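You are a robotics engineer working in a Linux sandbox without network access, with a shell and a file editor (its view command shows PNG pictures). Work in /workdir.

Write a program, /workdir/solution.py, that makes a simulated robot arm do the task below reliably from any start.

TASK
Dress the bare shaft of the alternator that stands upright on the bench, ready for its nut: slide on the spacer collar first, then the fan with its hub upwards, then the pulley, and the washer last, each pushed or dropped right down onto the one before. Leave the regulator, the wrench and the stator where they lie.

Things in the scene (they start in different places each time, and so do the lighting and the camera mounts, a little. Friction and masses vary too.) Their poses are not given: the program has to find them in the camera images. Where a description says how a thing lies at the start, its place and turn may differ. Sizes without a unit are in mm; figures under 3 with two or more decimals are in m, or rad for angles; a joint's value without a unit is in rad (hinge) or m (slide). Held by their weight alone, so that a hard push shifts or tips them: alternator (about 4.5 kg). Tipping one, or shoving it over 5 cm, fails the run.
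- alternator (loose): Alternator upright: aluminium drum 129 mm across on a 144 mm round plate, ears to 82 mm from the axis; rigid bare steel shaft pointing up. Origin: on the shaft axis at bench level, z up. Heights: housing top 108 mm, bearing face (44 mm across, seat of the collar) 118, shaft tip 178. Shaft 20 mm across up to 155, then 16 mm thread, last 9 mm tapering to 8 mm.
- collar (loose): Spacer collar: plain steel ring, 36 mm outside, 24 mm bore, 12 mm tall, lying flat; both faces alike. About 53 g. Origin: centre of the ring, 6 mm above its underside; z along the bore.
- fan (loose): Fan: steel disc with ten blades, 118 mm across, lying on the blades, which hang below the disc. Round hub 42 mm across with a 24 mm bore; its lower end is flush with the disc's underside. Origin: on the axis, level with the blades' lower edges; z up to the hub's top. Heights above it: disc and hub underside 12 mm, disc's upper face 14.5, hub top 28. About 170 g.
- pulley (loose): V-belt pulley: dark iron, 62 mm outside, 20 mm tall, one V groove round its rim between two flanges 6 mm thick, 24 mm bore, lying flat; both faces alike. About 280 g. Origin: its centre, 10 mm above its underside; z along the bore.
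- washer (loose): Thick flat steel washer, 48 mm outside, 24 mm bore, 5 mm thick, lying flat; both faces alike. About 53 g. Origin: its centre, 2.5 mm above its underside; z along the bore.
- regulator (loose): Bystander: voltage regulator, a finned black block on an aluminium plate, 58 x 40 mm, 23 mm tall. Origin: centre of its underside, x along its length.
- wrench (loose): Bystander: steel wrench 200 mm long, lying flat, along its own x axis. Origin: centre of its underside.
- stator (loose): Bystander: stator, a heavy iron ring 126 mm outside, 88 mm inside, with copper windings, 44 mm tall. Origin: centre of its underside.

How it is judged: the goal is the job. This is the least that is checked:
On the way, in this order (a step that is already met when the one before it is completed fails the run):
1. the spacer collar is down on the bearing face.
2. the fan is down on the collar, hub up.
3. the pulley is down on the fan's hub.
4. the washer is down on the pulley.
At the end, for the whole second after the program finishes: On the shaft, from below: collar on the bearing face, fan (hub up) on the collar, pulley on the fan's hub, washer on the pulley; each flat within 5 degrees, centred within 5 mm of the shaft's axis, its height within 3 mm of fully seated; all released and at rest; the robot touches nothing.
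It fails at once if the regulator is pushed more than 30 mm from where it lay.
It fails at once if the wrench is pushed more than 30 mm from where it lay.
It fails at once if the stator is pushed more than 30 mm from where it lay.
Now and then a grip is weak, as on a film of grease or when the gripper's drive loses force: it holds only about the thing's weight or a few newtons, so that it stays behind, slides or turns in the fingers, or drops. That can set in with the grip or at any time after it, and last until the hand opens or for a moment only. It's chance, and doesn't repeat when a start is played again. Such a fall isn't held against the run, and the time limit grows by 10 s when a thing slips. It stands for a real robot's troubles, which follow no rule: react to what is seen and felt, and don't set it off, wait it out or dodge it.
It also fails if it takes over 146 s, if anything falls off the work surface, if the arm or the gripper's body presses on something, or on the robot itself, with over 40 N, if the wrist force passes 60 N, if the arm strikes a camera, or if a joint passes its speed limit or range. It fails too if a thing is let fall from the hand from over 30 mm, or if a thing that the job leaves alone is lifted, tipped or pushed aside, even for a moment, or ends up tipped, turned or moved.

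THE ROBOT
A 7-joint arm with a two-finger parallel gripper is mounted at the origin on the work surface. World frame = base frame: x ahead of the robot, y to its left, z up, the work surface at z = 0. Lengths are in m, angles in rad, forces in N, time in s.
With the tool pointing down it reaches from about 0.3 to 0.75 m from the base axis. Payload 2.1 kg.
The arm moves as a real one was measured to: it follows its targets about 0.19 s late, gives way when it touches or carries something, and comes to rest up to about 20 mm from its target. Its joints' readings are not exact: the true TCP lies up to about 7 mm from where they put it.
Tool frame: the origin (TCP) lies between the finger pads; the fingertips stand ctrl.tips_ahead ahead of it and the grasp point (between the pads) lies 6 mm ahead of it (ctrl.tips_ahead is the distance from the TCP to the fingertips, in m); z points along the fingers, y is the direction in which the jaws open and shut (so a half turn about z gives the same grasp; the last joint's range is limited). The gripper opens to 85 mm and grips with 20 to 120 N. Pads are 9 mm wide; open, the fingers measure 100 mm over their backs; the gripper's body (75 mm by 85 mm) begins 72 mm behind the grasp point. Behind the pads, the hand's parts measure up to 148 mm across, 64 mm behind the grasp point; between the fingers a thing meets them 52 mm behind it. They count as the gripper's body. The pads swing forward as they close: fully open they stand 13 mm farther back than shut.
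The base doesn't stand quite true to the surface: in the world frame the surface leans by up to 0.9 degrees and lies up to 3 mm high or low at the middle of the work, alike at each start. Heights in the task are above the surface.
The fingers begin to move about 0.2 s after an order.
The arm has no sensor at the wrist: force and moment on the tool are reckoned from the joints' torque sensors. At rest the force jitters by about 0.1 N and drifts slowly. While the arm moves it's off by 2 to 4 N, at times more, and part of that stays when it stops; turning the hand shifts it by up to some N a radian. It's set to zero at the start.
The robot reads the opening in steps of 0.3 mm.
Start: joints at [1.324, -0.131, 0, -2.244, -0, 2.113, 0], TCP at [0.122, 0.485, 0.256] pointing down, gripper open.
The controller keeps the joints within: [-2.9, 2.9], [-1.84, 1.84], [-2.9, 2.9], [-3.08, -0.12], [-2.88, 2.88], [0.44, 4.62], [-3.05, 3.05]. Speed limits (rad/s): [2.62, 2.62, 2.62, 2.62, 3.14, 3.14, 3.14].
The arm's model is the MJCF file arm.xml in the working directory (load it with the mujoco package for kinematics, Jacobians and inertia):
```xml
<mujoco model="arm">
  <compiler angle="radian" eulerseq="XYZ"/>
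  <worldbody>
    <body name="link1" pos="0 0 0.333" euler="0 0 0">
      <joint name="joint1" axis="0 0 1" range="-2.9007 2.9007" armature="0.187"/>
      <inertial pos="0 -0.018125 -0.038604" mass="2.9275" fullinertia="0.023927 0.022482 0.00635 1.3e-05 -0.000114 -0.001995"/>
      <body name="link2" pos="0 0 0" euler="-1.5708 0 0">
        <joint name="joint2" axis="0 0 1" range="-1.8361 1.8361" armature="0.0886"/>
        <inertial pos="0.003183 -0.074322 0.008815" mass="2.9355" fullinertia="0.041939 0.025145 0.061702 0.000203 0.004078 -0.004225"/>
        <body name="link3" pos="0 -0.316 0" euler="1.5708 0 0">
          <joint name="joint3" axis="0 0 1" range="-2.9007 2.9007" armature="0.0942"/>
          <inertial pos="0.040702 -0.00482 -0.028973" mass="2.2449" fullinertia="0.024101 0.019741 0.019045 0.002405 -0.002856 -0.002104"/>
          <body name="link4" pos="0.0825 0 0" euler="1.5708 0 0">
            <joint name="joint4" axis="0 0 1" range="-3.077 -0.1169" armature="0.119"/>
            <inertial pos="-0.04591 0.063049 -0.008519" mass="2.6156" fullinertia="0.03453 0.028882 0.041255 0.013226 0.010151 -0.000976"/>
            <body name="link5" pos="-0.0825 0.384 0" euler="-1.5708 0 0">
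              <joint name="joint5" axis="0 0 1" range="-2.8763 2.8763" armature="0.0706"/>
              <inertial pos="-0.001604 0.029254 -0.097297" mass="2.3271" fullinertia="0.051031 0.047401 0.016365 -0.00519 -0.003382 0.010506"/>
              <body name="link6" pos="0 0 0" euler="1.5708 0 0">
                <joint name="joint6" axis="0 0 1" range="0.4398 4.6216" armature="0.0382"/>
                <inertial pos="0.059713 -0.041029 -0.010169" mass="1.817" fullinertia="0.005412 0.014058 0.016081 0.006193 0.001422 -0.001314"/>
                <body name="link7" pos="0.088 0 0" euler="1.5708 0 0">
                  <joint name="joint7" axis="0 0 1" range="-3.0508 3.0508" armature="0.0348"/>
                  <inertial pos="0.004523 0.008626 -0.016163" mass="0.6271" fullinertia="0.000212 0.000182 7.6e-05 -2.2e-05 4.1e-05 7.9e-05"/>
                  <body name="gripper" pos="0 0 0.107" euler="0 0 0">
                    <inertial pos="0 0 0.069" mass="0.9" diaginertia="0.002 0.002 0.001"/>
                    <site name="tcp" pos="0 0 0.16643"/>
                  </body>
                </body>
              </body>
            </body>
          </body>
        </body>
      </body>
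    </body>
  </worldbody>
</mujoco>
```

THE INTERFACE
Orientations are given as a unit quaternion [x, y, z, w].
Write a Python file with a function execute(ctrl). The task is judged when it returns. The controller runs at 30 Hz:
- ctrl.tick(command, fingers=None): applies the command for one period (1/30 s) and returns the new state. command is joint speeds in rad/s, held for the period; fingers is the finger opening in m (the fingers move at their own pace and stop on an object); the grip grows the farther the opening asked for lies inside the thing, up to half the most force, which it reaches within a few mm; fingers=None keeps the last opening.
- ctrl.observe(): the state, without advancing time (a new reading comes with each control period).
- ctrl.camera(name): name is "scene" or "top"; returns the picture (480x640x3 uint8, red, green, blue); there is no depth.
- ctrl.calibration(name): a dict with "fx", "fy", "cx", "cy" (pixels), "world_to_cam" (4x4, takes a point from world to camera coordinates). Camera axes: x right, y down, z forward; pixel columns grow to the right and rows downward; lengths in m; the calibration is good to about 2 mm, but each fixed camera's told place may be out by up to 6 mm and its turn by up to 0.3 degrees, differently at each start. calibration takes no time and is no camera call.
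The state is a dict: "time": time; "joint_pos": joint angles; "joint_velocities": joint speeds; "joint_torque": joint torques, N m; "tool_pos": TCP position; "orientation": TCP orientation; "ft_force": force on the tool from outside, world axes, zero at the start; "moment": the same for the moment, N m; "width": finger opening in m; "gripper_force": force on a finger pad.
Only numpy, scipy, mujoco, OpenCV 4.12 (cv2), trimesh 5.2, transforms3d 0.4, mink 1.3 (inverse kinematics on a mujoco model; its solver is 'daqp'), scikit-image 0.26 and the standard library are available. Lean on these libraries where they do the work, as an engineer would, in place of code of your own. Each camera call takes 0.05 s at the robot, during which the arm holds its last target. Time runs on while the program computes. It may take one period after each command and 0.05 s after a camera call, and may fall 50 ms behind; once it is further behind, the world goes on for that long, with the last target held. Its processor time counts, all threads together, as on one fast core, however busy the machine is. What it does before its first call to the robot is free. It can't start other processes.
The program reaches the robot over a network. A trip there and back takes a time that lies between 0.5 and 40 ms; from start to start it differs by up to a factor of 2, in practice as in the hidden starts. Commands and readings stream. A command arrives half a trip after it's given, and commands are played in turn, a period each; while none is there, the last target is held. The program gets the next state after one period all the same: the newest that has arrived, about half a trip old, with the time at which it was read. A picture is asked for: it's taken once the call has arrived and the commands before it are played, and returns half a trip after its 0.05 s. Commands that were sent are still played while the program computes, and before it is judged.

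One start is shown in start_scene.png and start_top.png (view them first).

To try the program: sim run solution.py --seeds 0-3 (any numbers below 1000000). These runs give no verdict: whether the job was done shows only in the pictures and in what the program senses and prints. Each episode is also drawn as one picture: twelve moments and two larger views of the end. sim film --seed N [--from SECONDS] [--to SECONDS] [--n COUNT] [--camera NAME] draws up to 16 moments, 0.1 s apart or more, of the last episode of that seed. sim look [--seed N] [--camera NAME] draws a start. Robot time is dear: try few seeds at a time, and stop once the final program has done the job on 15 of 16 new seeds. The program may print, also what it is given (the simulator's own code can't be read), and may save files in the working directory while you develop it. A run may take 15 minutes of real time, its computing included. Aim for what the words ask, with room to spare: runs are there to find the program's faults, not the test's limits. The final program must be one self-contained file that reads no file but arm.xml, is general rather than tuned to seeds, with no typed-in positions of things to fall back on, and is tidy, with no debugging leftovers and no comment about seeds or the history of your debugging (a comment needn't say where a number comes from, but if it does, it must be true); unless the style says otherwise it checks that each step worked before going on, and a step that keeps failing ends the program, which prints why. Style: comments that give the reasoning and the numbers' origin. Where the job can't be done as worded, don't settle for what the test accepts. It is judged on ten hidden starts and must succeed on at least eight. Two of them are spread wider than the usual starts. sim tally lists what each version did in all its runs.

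View /workdir/start_scene.png

View /workdir/start_top.png

```bash
cd /workdir; ls -la; sim --help; sim run --help; sim look --help; sim film --help; nproc; python -V
```

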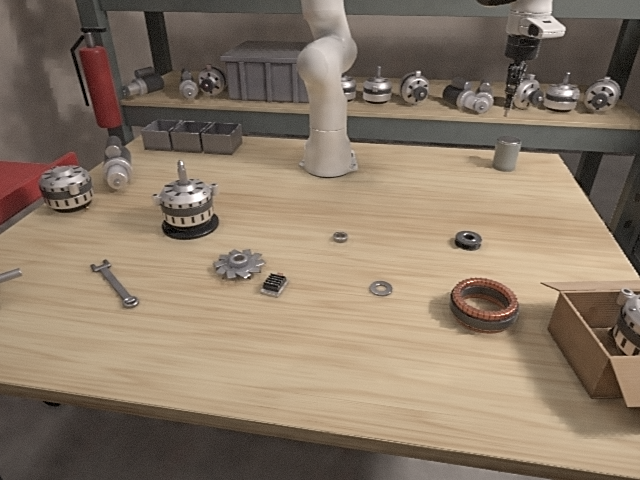

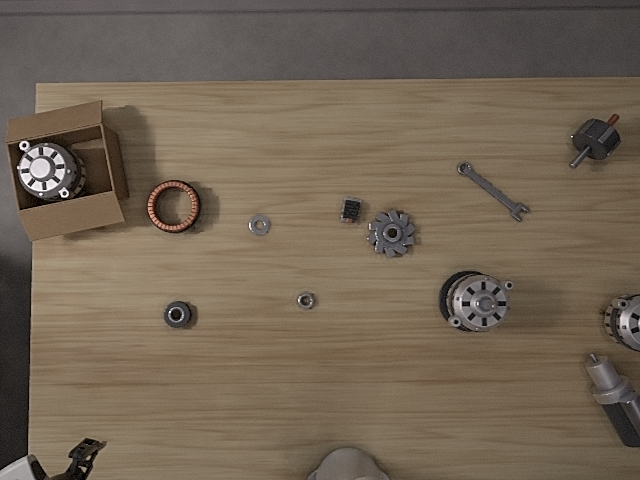

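```text
total 848
drwxr-xr-x  3 agent agent   4096 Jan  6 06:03 .
drwxr-xr-x 23 root  root    4096 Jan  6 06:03 ..
-rw-r--r--  1 agent agent   2522 Jan  1  1970 arm.xml
drwxr-xr-x  2 agent agent   4096 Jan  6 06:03 pics
-rw-r--r--  1 agent agent 436199 Jan  1  1970 start_scene.png
-rw-r--r--  1 agent agent 412258 Jan  1  1970 start_top.png
usage: sim [-h] {run,look,film,tally} ...

positional arguments:
  {run,look,film,tally}

options:
  -h, --help            show this help message and exit
usage: sim run [-h] [--seeds SEEDS] [--film] program

positional arguments:
  program

options:
  -h, --help     show this help message and exit
  --seeds SEEDS
  --film
usage: sim look [-h] [--seed SEED] [--camera CAMERA]

options:
  -h, --help       show this help message and exit
  --seed SEED
  --camera CAMERA
usage: sim film [-h] [--seed SEED] [--from START] [--to STOP] [--n N]
                [--camera CAMERA]

options:
  -h, --help       show this help message and exit
  --seed SEED
  --from START
  --to STOP
  --n N
  --camera CAMERA
4
Python 3.13.15
```

```bash
cd /workdir; for s in 1 2 3; do sim look --seed $s --camera top; sim look --seed $s --camera scene; done; ls -la pics; sim tally; pip list 2>/dev/null
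```

```text
picture: /workdir/pics/look_1.png
picture: /workdir/pics/look_2.png
picture: /workdir/pics/look_3.png
picture: /workdir/pics/look_4.png
picture: /workdir/pics/look_5.png
picture: /workdir/pics/look_6.png
total 2512
drwxr-xr-x 2 agent agent   4096 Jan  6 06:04 .
drwxr-xr-x 3 agent agent   4096 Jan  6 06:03 ..
-rw-r--r-- 1 agent agent 413516 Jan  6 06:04 look_1.png
-rw-r--r-- 1 agent agent 425873 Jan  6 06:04 look_2.png
-rw-r--r-- 1 agent agent 418224 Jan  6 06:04 look_3.png
-rw-r--r-- 1 agent agent 440807 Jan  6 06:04 look_4.png
-rw-r--r-- 1 agent agent 416875 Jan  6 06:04 look_5.png
-rw-r--r-- 1 agent agent 441796 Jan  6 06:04 look_6.png
no runs yet
```

```bash
cd /workdir; for s in 4 5 6 7 8 9; do sim look --seed $s --camera top; sim look --seed $s --camera scene; done >/dev/null; python -c "
import cv2,numpy as np
L=[cv2.imread(f'pics/look_{i}.png') for i in range(1,19)]
print(L[0].shape)
cv2.imwrite('pics/t.png',np.vstack([np.hstack(L[0+6*k:6+6*k:2]) for k in range(3)]))
cv2.imwrite('pics/s.png',np.vstack([np.hstack(L[1+6*k:6+6*k:2]) for k in range(3)]))
"
```

View /workdir/pics/t.png

View /workdir/pics/s.png

```text
(480, 640, 3)
```

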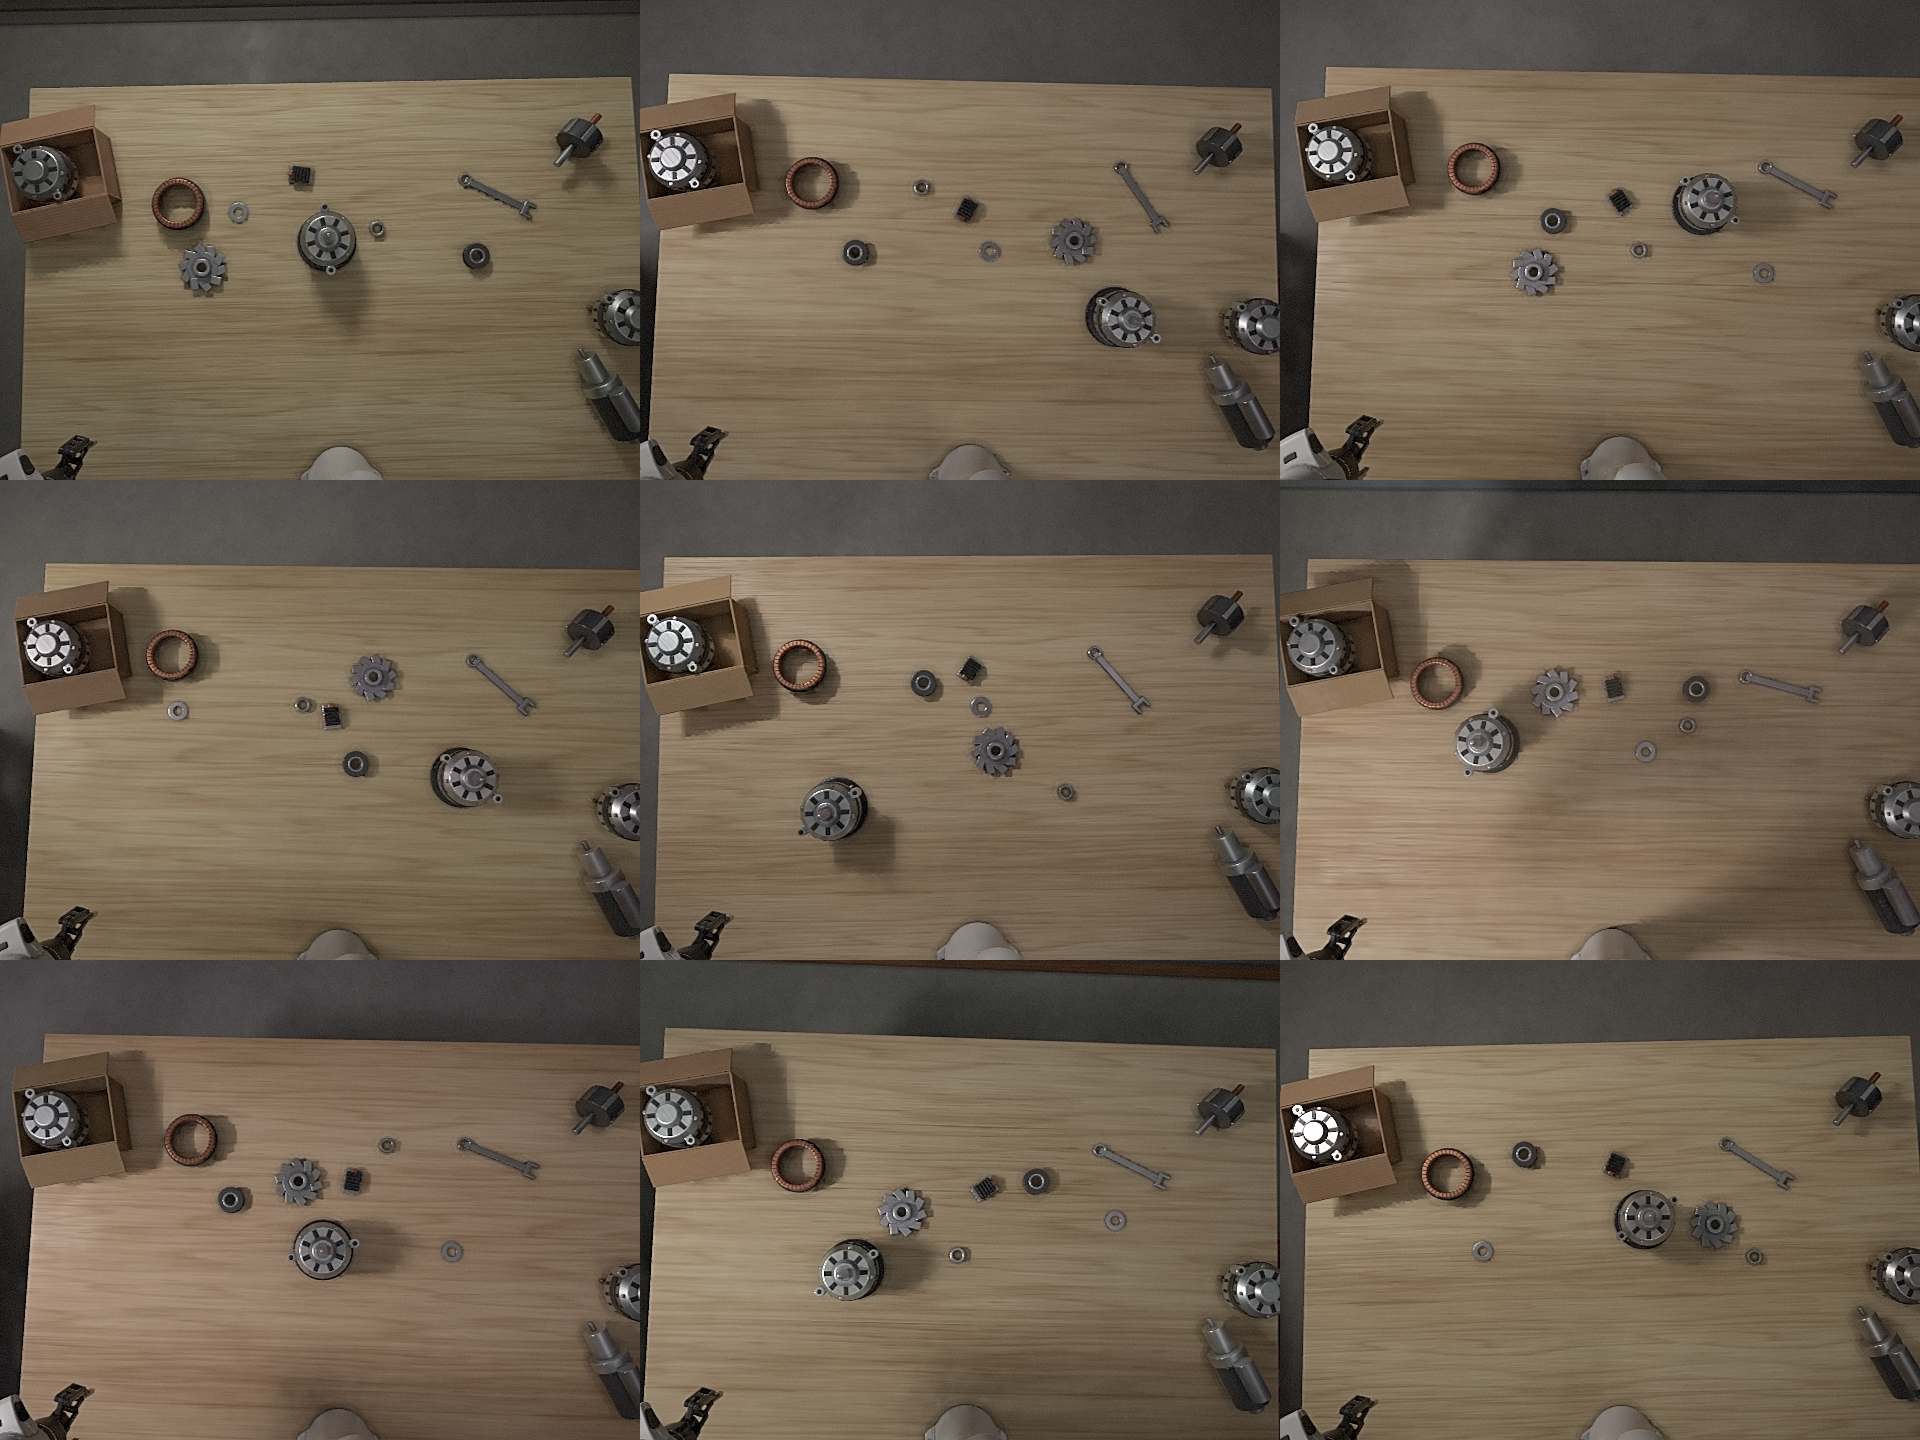

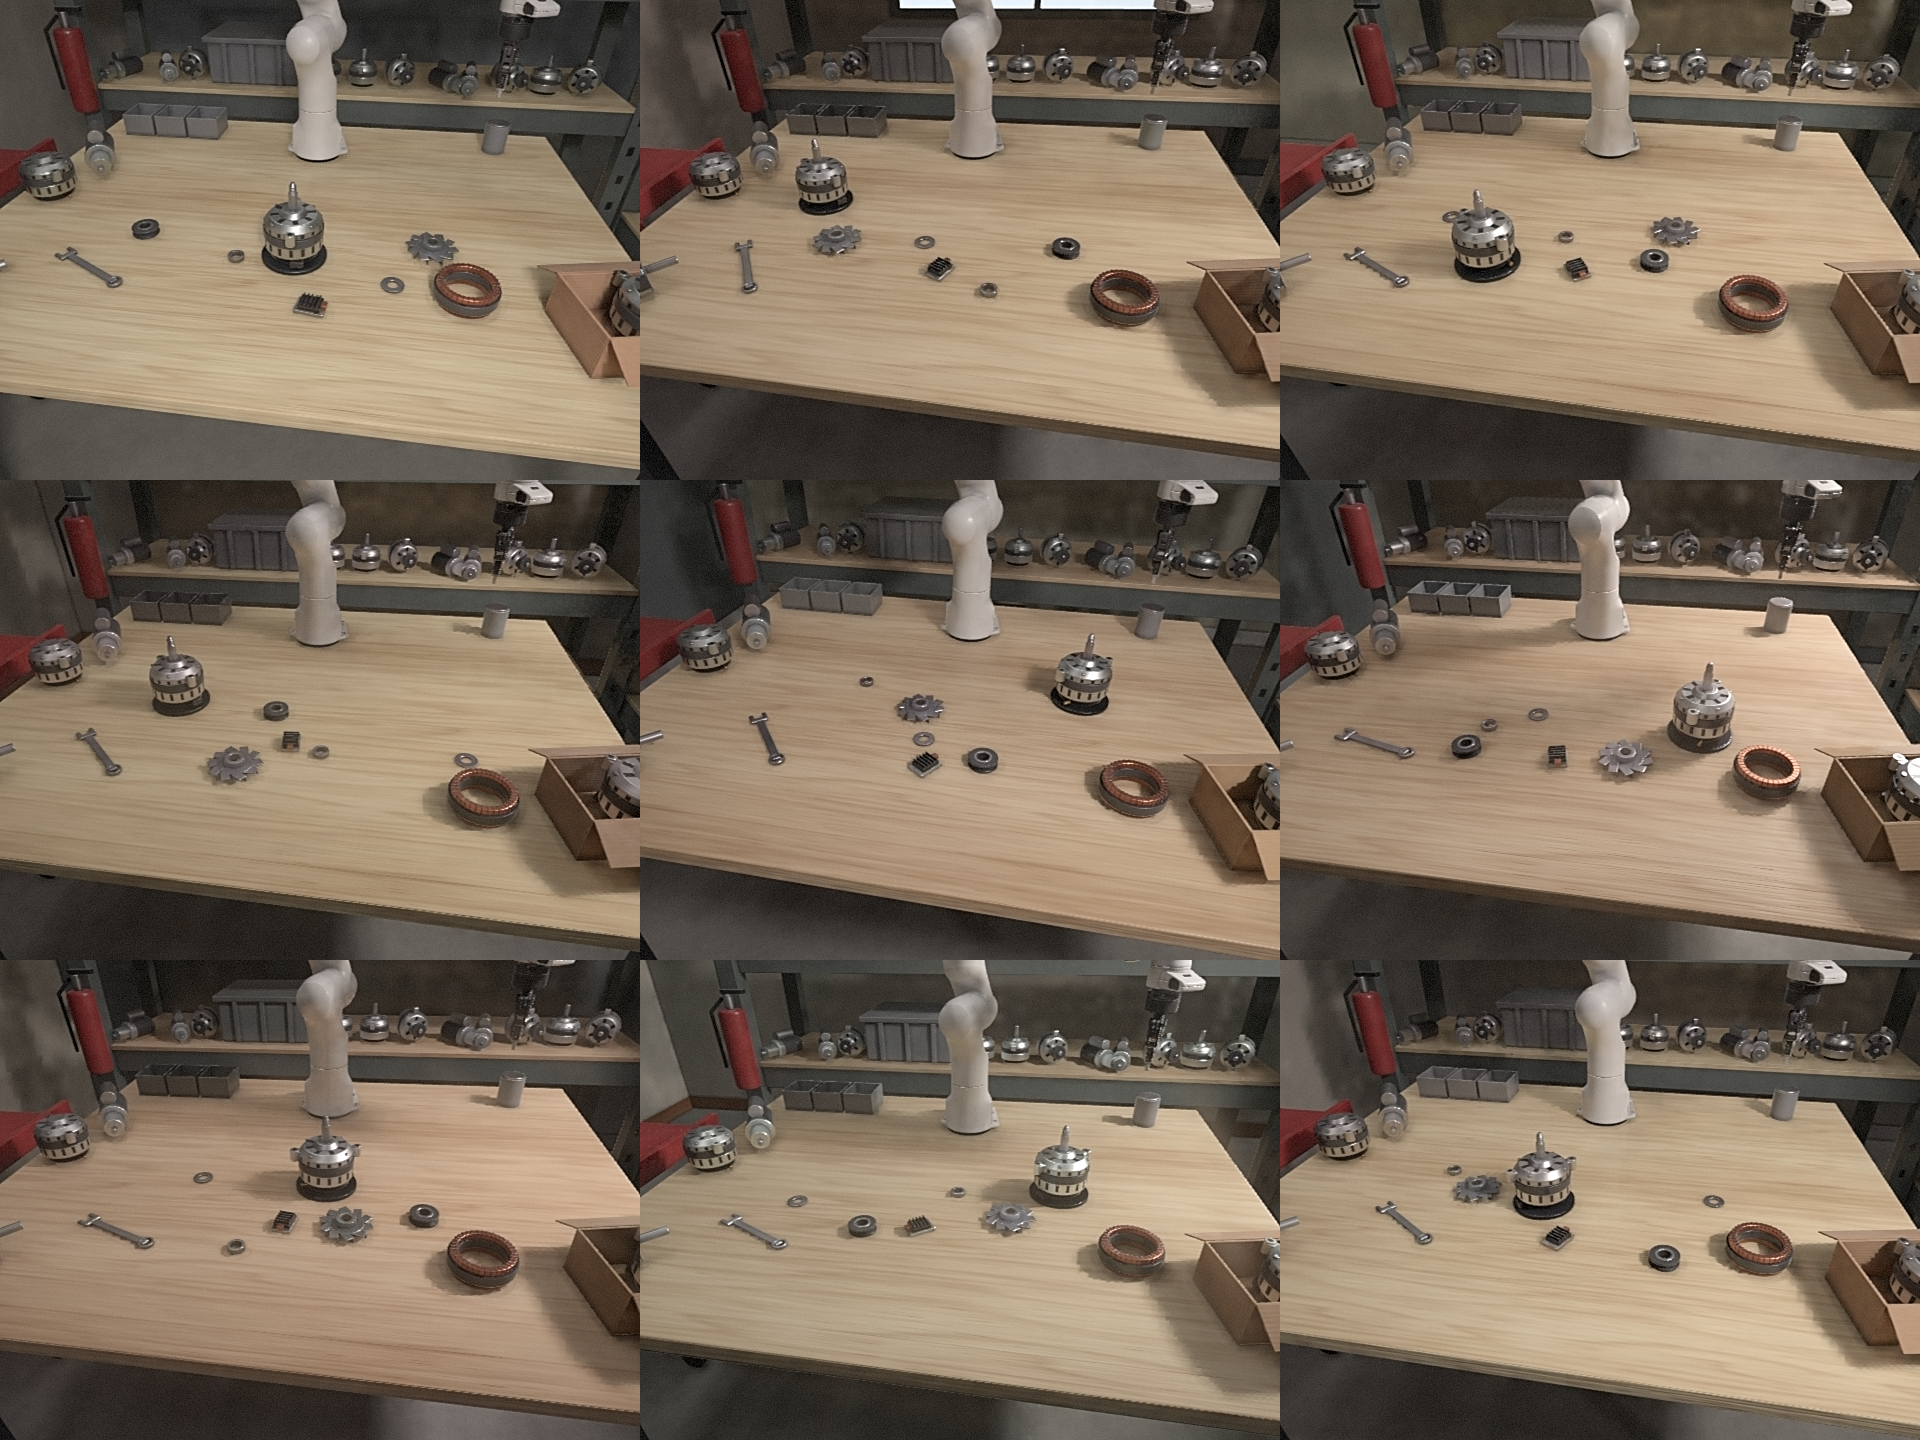

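```bash
cd /workdir; mkdir -p data dev; cat > dev/grab.py <<'E'
import numpy as np, pickle, os
def execute(ctrl):
    n=len([f for f in os.listdir('/workdir/data') if f.startswith('start')])
    d={c:([ctrl.camera(c) for _ in range(3)],ctrl.calibration(c)) for c in('top','scene')}
    k=int(abs(d['top'][1]['world_to_cam'][0][3])*1e7)
    pickle.dump(d,open(f'/workdir/data/start_{k}.pk','wb'))
    print(k,ctrl.tips_ahead,[a for a in dir(ctrl) if a[0]!='_'])
    for c in d:
        T=np.linalg.inv(d[c][1]['world_to_cam']);print(c,d[c][1]['fx'],d[c][1]['cx'],T[:3,3].round(3),T[:3,2].round(3))
    if n==0: print(ctrl.observe())
E
time sim run dev/grab.py --seeds 1-9; ls data pics
```

```text
seed 1: ran (1.67 s)
  peaks (forces smoothed over 0.04 s; joint_speed as a share of its limit): {'wrist_N': 0.06, 'joint_speed': 0.0}
  printed:
    660645 0.025 ['MotionError', 'calibration', 'camera', 'observe', 'tick', 'tips_ahead']
    top 511.08424080756464 315.8675037063289 [0.434 0.057 1.228] [ 0.092 -0.001 -0.996]
    scene 476.49038628642217 314.91516843307556 [1.377 0.174 0.614] [-0.814 -0.106 -0.571]
    {'time': 0.3667, 'joint_pos': array([ 1.32399867e+00, -1.28040070e-01, -1.90414994e-05, -2.24452609e+00,
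            3.95222652e-06,  2.11239777e+00, -6.60994728e-06]), 'joint_velocities': array([-1.88762060e-03, -2.13035020e-03,  8.83737070e-04, -1.81167946e-04,
           -7.32614527e-04, -1.82506787e-05, -2.69371786e-03]), 'joint_torque': array([  0.31928034, -26.91204751,   0.22907211,  23.52848774,
             0.68433773,   2.50363687,   0.05421725]), 'tool_pos': array([0.12201296, 0.48427133, 0.25438374]), 'orientation': array([ 0.78876758,  0.61468815, -0.00161414,  0.0012542 ]), 'ft_force': array([ 0.06366235,  0.0062144 , -0.00227618]), 'moment': array([ 0.00173007, -0.00177109,  0.0022781 ]), 'gripper_force': 0.0, 'width': 0.08549999999999999}
seed 2: ran (1.67 s)
  peaks (forces smoothed over 0.04 s; joint_speed as a share of its limit): {'wrist_N': 0.06, 'joint_speed': 0.0}
  printed:
    334394 0.025 ['MotionError', 'calibration', 'camera', 'observe', 'tick', 'tips_ahead']
    top 511.08424080756464 315.8675037063289 [0.446 0.074 1.234] [ 0.087 -0.026 -0.996]
    scene 476.49038628642217 314.91516843307556 [1.393 0.202 0.639] [-0.799 -0.152 -0.581]
    {'time': 0.3667, 'joint_pos': array([ 1.32400713e+00, -1.28032132e-01,  1.55624299e-07, -2.24452337e+00,
            1.05540016e-05,  2.11239319e+00,  4.11924112e-06]), 'joint_velocities': array([-0.00073828, -0.00131906, -0.00150813, -0.00174784, -0.00048005,
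           -0.00114856, -0.00015653]), 'joint_torque': array([  0.35824895, -26.90228458,   0.26765824,  23.57730027,
             0.68647484,   2.5004872 ,   0.04478594]), 'tool_pos': array([0.12199843, 0.48427419, 0.25438063]), 'orientation': array([ 0.78876347,  0.61469341, -0.00161896,  0.00125598]), 'ft_force': array([-0.01390207, -0.15683295, -0.00031736]), 'moment': array([ 0.00307352,  0.00637873, -0.01413565]), 'gripper_force': 0.0, 'width': 0.08549999999999999}
seed 3: ran (1.68 s)
  peaks (forces smoothed over 0.04 s; joint_speed as a share of its limit): {'wrist_N': 0.06, 'joint_speed': 0.0}
  printed:
    537415 0.025 ['MotionError', 'calibration', 'camera', 'observe', 'tick', 'tips_ahead']
    top 511.08424080756464 315.8675037063289 [0.459 0.057 1.235] [ 0.058  0.007 -0.998]
    scene 476.49038628642217 314.91516843307556 [1.392 0.186 0.64 ] [-0.8   -0.137 -0.584]
    {'time': 0.375, 'joint_pos': array([ 1.32402088e+00, -1.28037400e-01,  2.81587290e-05, -2.24451746e+00,
            1.26530825e-07,  2.11239472e+00, -2.06394046e-05]), 'joint_velocities': array([ 0.00114929, -0.00161918, -0.0014113 , -0.00134983,  0.00032641,
           -0.0006195 ,  0.00062764]), 'joint_torque': array([  0.27733222, -26.87139438,   0.18906583,  23.50543782,
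             0.67554967,   2.48783419,   0.05392108]), 'tool_pos': array([0.12198129, 0.48428182, 0.2543861 ]), 'orientation': array([ 0.78874145,  0.61472169, -0.00161009,  0.00125702]), 'ft_force': array([-0.06913534,  0.00987684,  0.04512557]), 'moment': array([0.01055095, 0.00339545, 0.00960033]), 'gripper_force': 0.0, 'width': 0.08549999999999999}
seed 4: ran (1.71 s)
  peaks (forces smoothed over 0.04 s; joint_speed as a share of its limit): {'wrist_N': 0.06, 'joint_speed': 0.0}
  printed:
    534153 0.025 ['MotionError', 'calibration', 'camera', 'observe', 'tick', 'tips_ahead']
    top 511.08424080756464 315.8675037063289 [0.435 0.044 1.232] [ 0.095  0.013 -0.995]
    scene 476.49038628642217 314.91516843307556 [1.39  0.212 0.64 ] [-0.815 -0.133 -0.564]
    {'time': 0.4, 'joint_pos': array([ 1.32398921e+00, -1.28040825e-01, -4.36214192e-08, -2.24449426e+00,
            3.23664246e-05,  2.11239729e+00,  1.33178476e-05]), 'joint_velocities': array([-0.0004397 , -0.00131234, -0.00050218, -0.00100239,  0.00139379,
           -0.00265884, -0.00119563]), 'joint_torque': array([  0.35623609, -26.88924417,   0.26742931,  23.52822767,
             0.69416485,   2.48471654,   0.05451877]), 'tool_pos': array([0.12200651, 0.4842861 , 0.25439865]), 'orientation': array([ 0.78877536,  0.61467822, -0.00160819,  0.00123572]), 'ft_force': array([ 0.07952952, -0.01262701,  0.0510952 ]), 'moment': array([-0.00032251, -0.01119409,  0.00115814]), 'gripper_force': 0.0, 'width': 0.08549999999999999}
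seed 5: ran (1.66 s)
  peaks (forces smoothed over 0.04 s; joint_speed as a share of its limit): {'wrist_N': 0.06, 'joint_speed': 0.0}
  printed:
    525739 0.025 ['MotionError', 'calibration', 'camera', 'observe', 'tick', 'tips_ahead']
    top 511.08424080756464 315.8675037063289 [0.444 0.069 1.22 ] [ 0.077 -0.02  -0.997]
    scene 476.49038628642217 314.91516843307556 [1.38  0.184 0.639] [-0.804 -0.134 -0.579]
seed 6: ran (1.69 s)
  peaks (forces smoothed over 0.04 s; joint_speed as a share of its limit): {'wrist_N': 0.06, 'joint_speed': 0.0}
  printed:
    306252 0.025 ['MotionError', 'calibration', 'camera', 'observe', 'tick', 'tips_ahead']
    top 511.08424080756464 315.8675037063289 [0.471 0.043 1.222] [ 0.066 -0.004 -0.998]
    scene 476.49038628642217 314.91516843307556 [1.376 0.19  0.645] [-0.801 -0.121 -0.586]
seed 7: ran (1.67 s)
  peaks (forces smoothed over 0.04 s; joint_speed as a share of its limit): {'wrist_N': 0.06, 'joint_speed': 0.0}
  printed:
    479169 0.025 ['MotionError', 'calibration', 'camera', 'observe', 'tick', 'tips_ahead']
    top 511.08424080756464 315.8675037063289 [0.431 0.047 1.212] [ 0.094  0.014 -0.995]
    scene 476.49038628642217 314.91516843307556 [1.369 0.178 0.614] [-0.809 -0.134 -0.572]
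seed 8: ran (1.69 s)
  peaks (forces smoothed over 0.04 s; joint_speed as a share of its limit): {'wrist_N': 0.06, 'joint_speed': 0.0}
  printed:
    205985 0.025 ['MotionError', 'calibration', 'camera', 'observe', 'tick', 'tips_ahead']
    top 511.08424080756464 315.8675037063289 [0.466 0.065 1.225] [ 0.065 -0.026 -0.998]
    scene 476.49038628642217 314.91516843307556 [1.408 0.195 0.614] [-0.829 -0.145 -0.541]
seed 9: ran (1.71 s)
  peaks (forces smoothed over 0.04 s; joint_speed as a share of its limit): {'wrist_N': 0.06, 'joint_speed': 0.0}
  printed:
    627291 0.025 ['MotionError', 'calibration', 'camera', 'observe', 'tick', 'tips_ahead']
    top 511.08424080756464 315.8675037063289 [0.445 0.056 1.233] [ 0.091 -0.007 -0.996]
    scene 476.49038628642217 314.91516843307556 [1.382 0.203 0.626] [-0.813 -0.137 -0.566]
9 run
data:
start_205985.pk
start_306252.pk
start_334394.pk
start_479169.pk
start_525739.pk
start_534153.pk
start_537415.pk
start_627291.pk
start_660645.pk

pics:
look_1.png
look_10.png
look_11.png
look_12.png
look_13.png
look_14.png
look_15.png
look_16.png
look_17.png
look_18.png
look_2.png
look_3.png
look_4.png
look_5.png
look_6.png
look_7.png
look_8.png
look_9.png
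s.png
t.png

real	0m37.465s
user	0m0.077s
sys	0m0.012s
```

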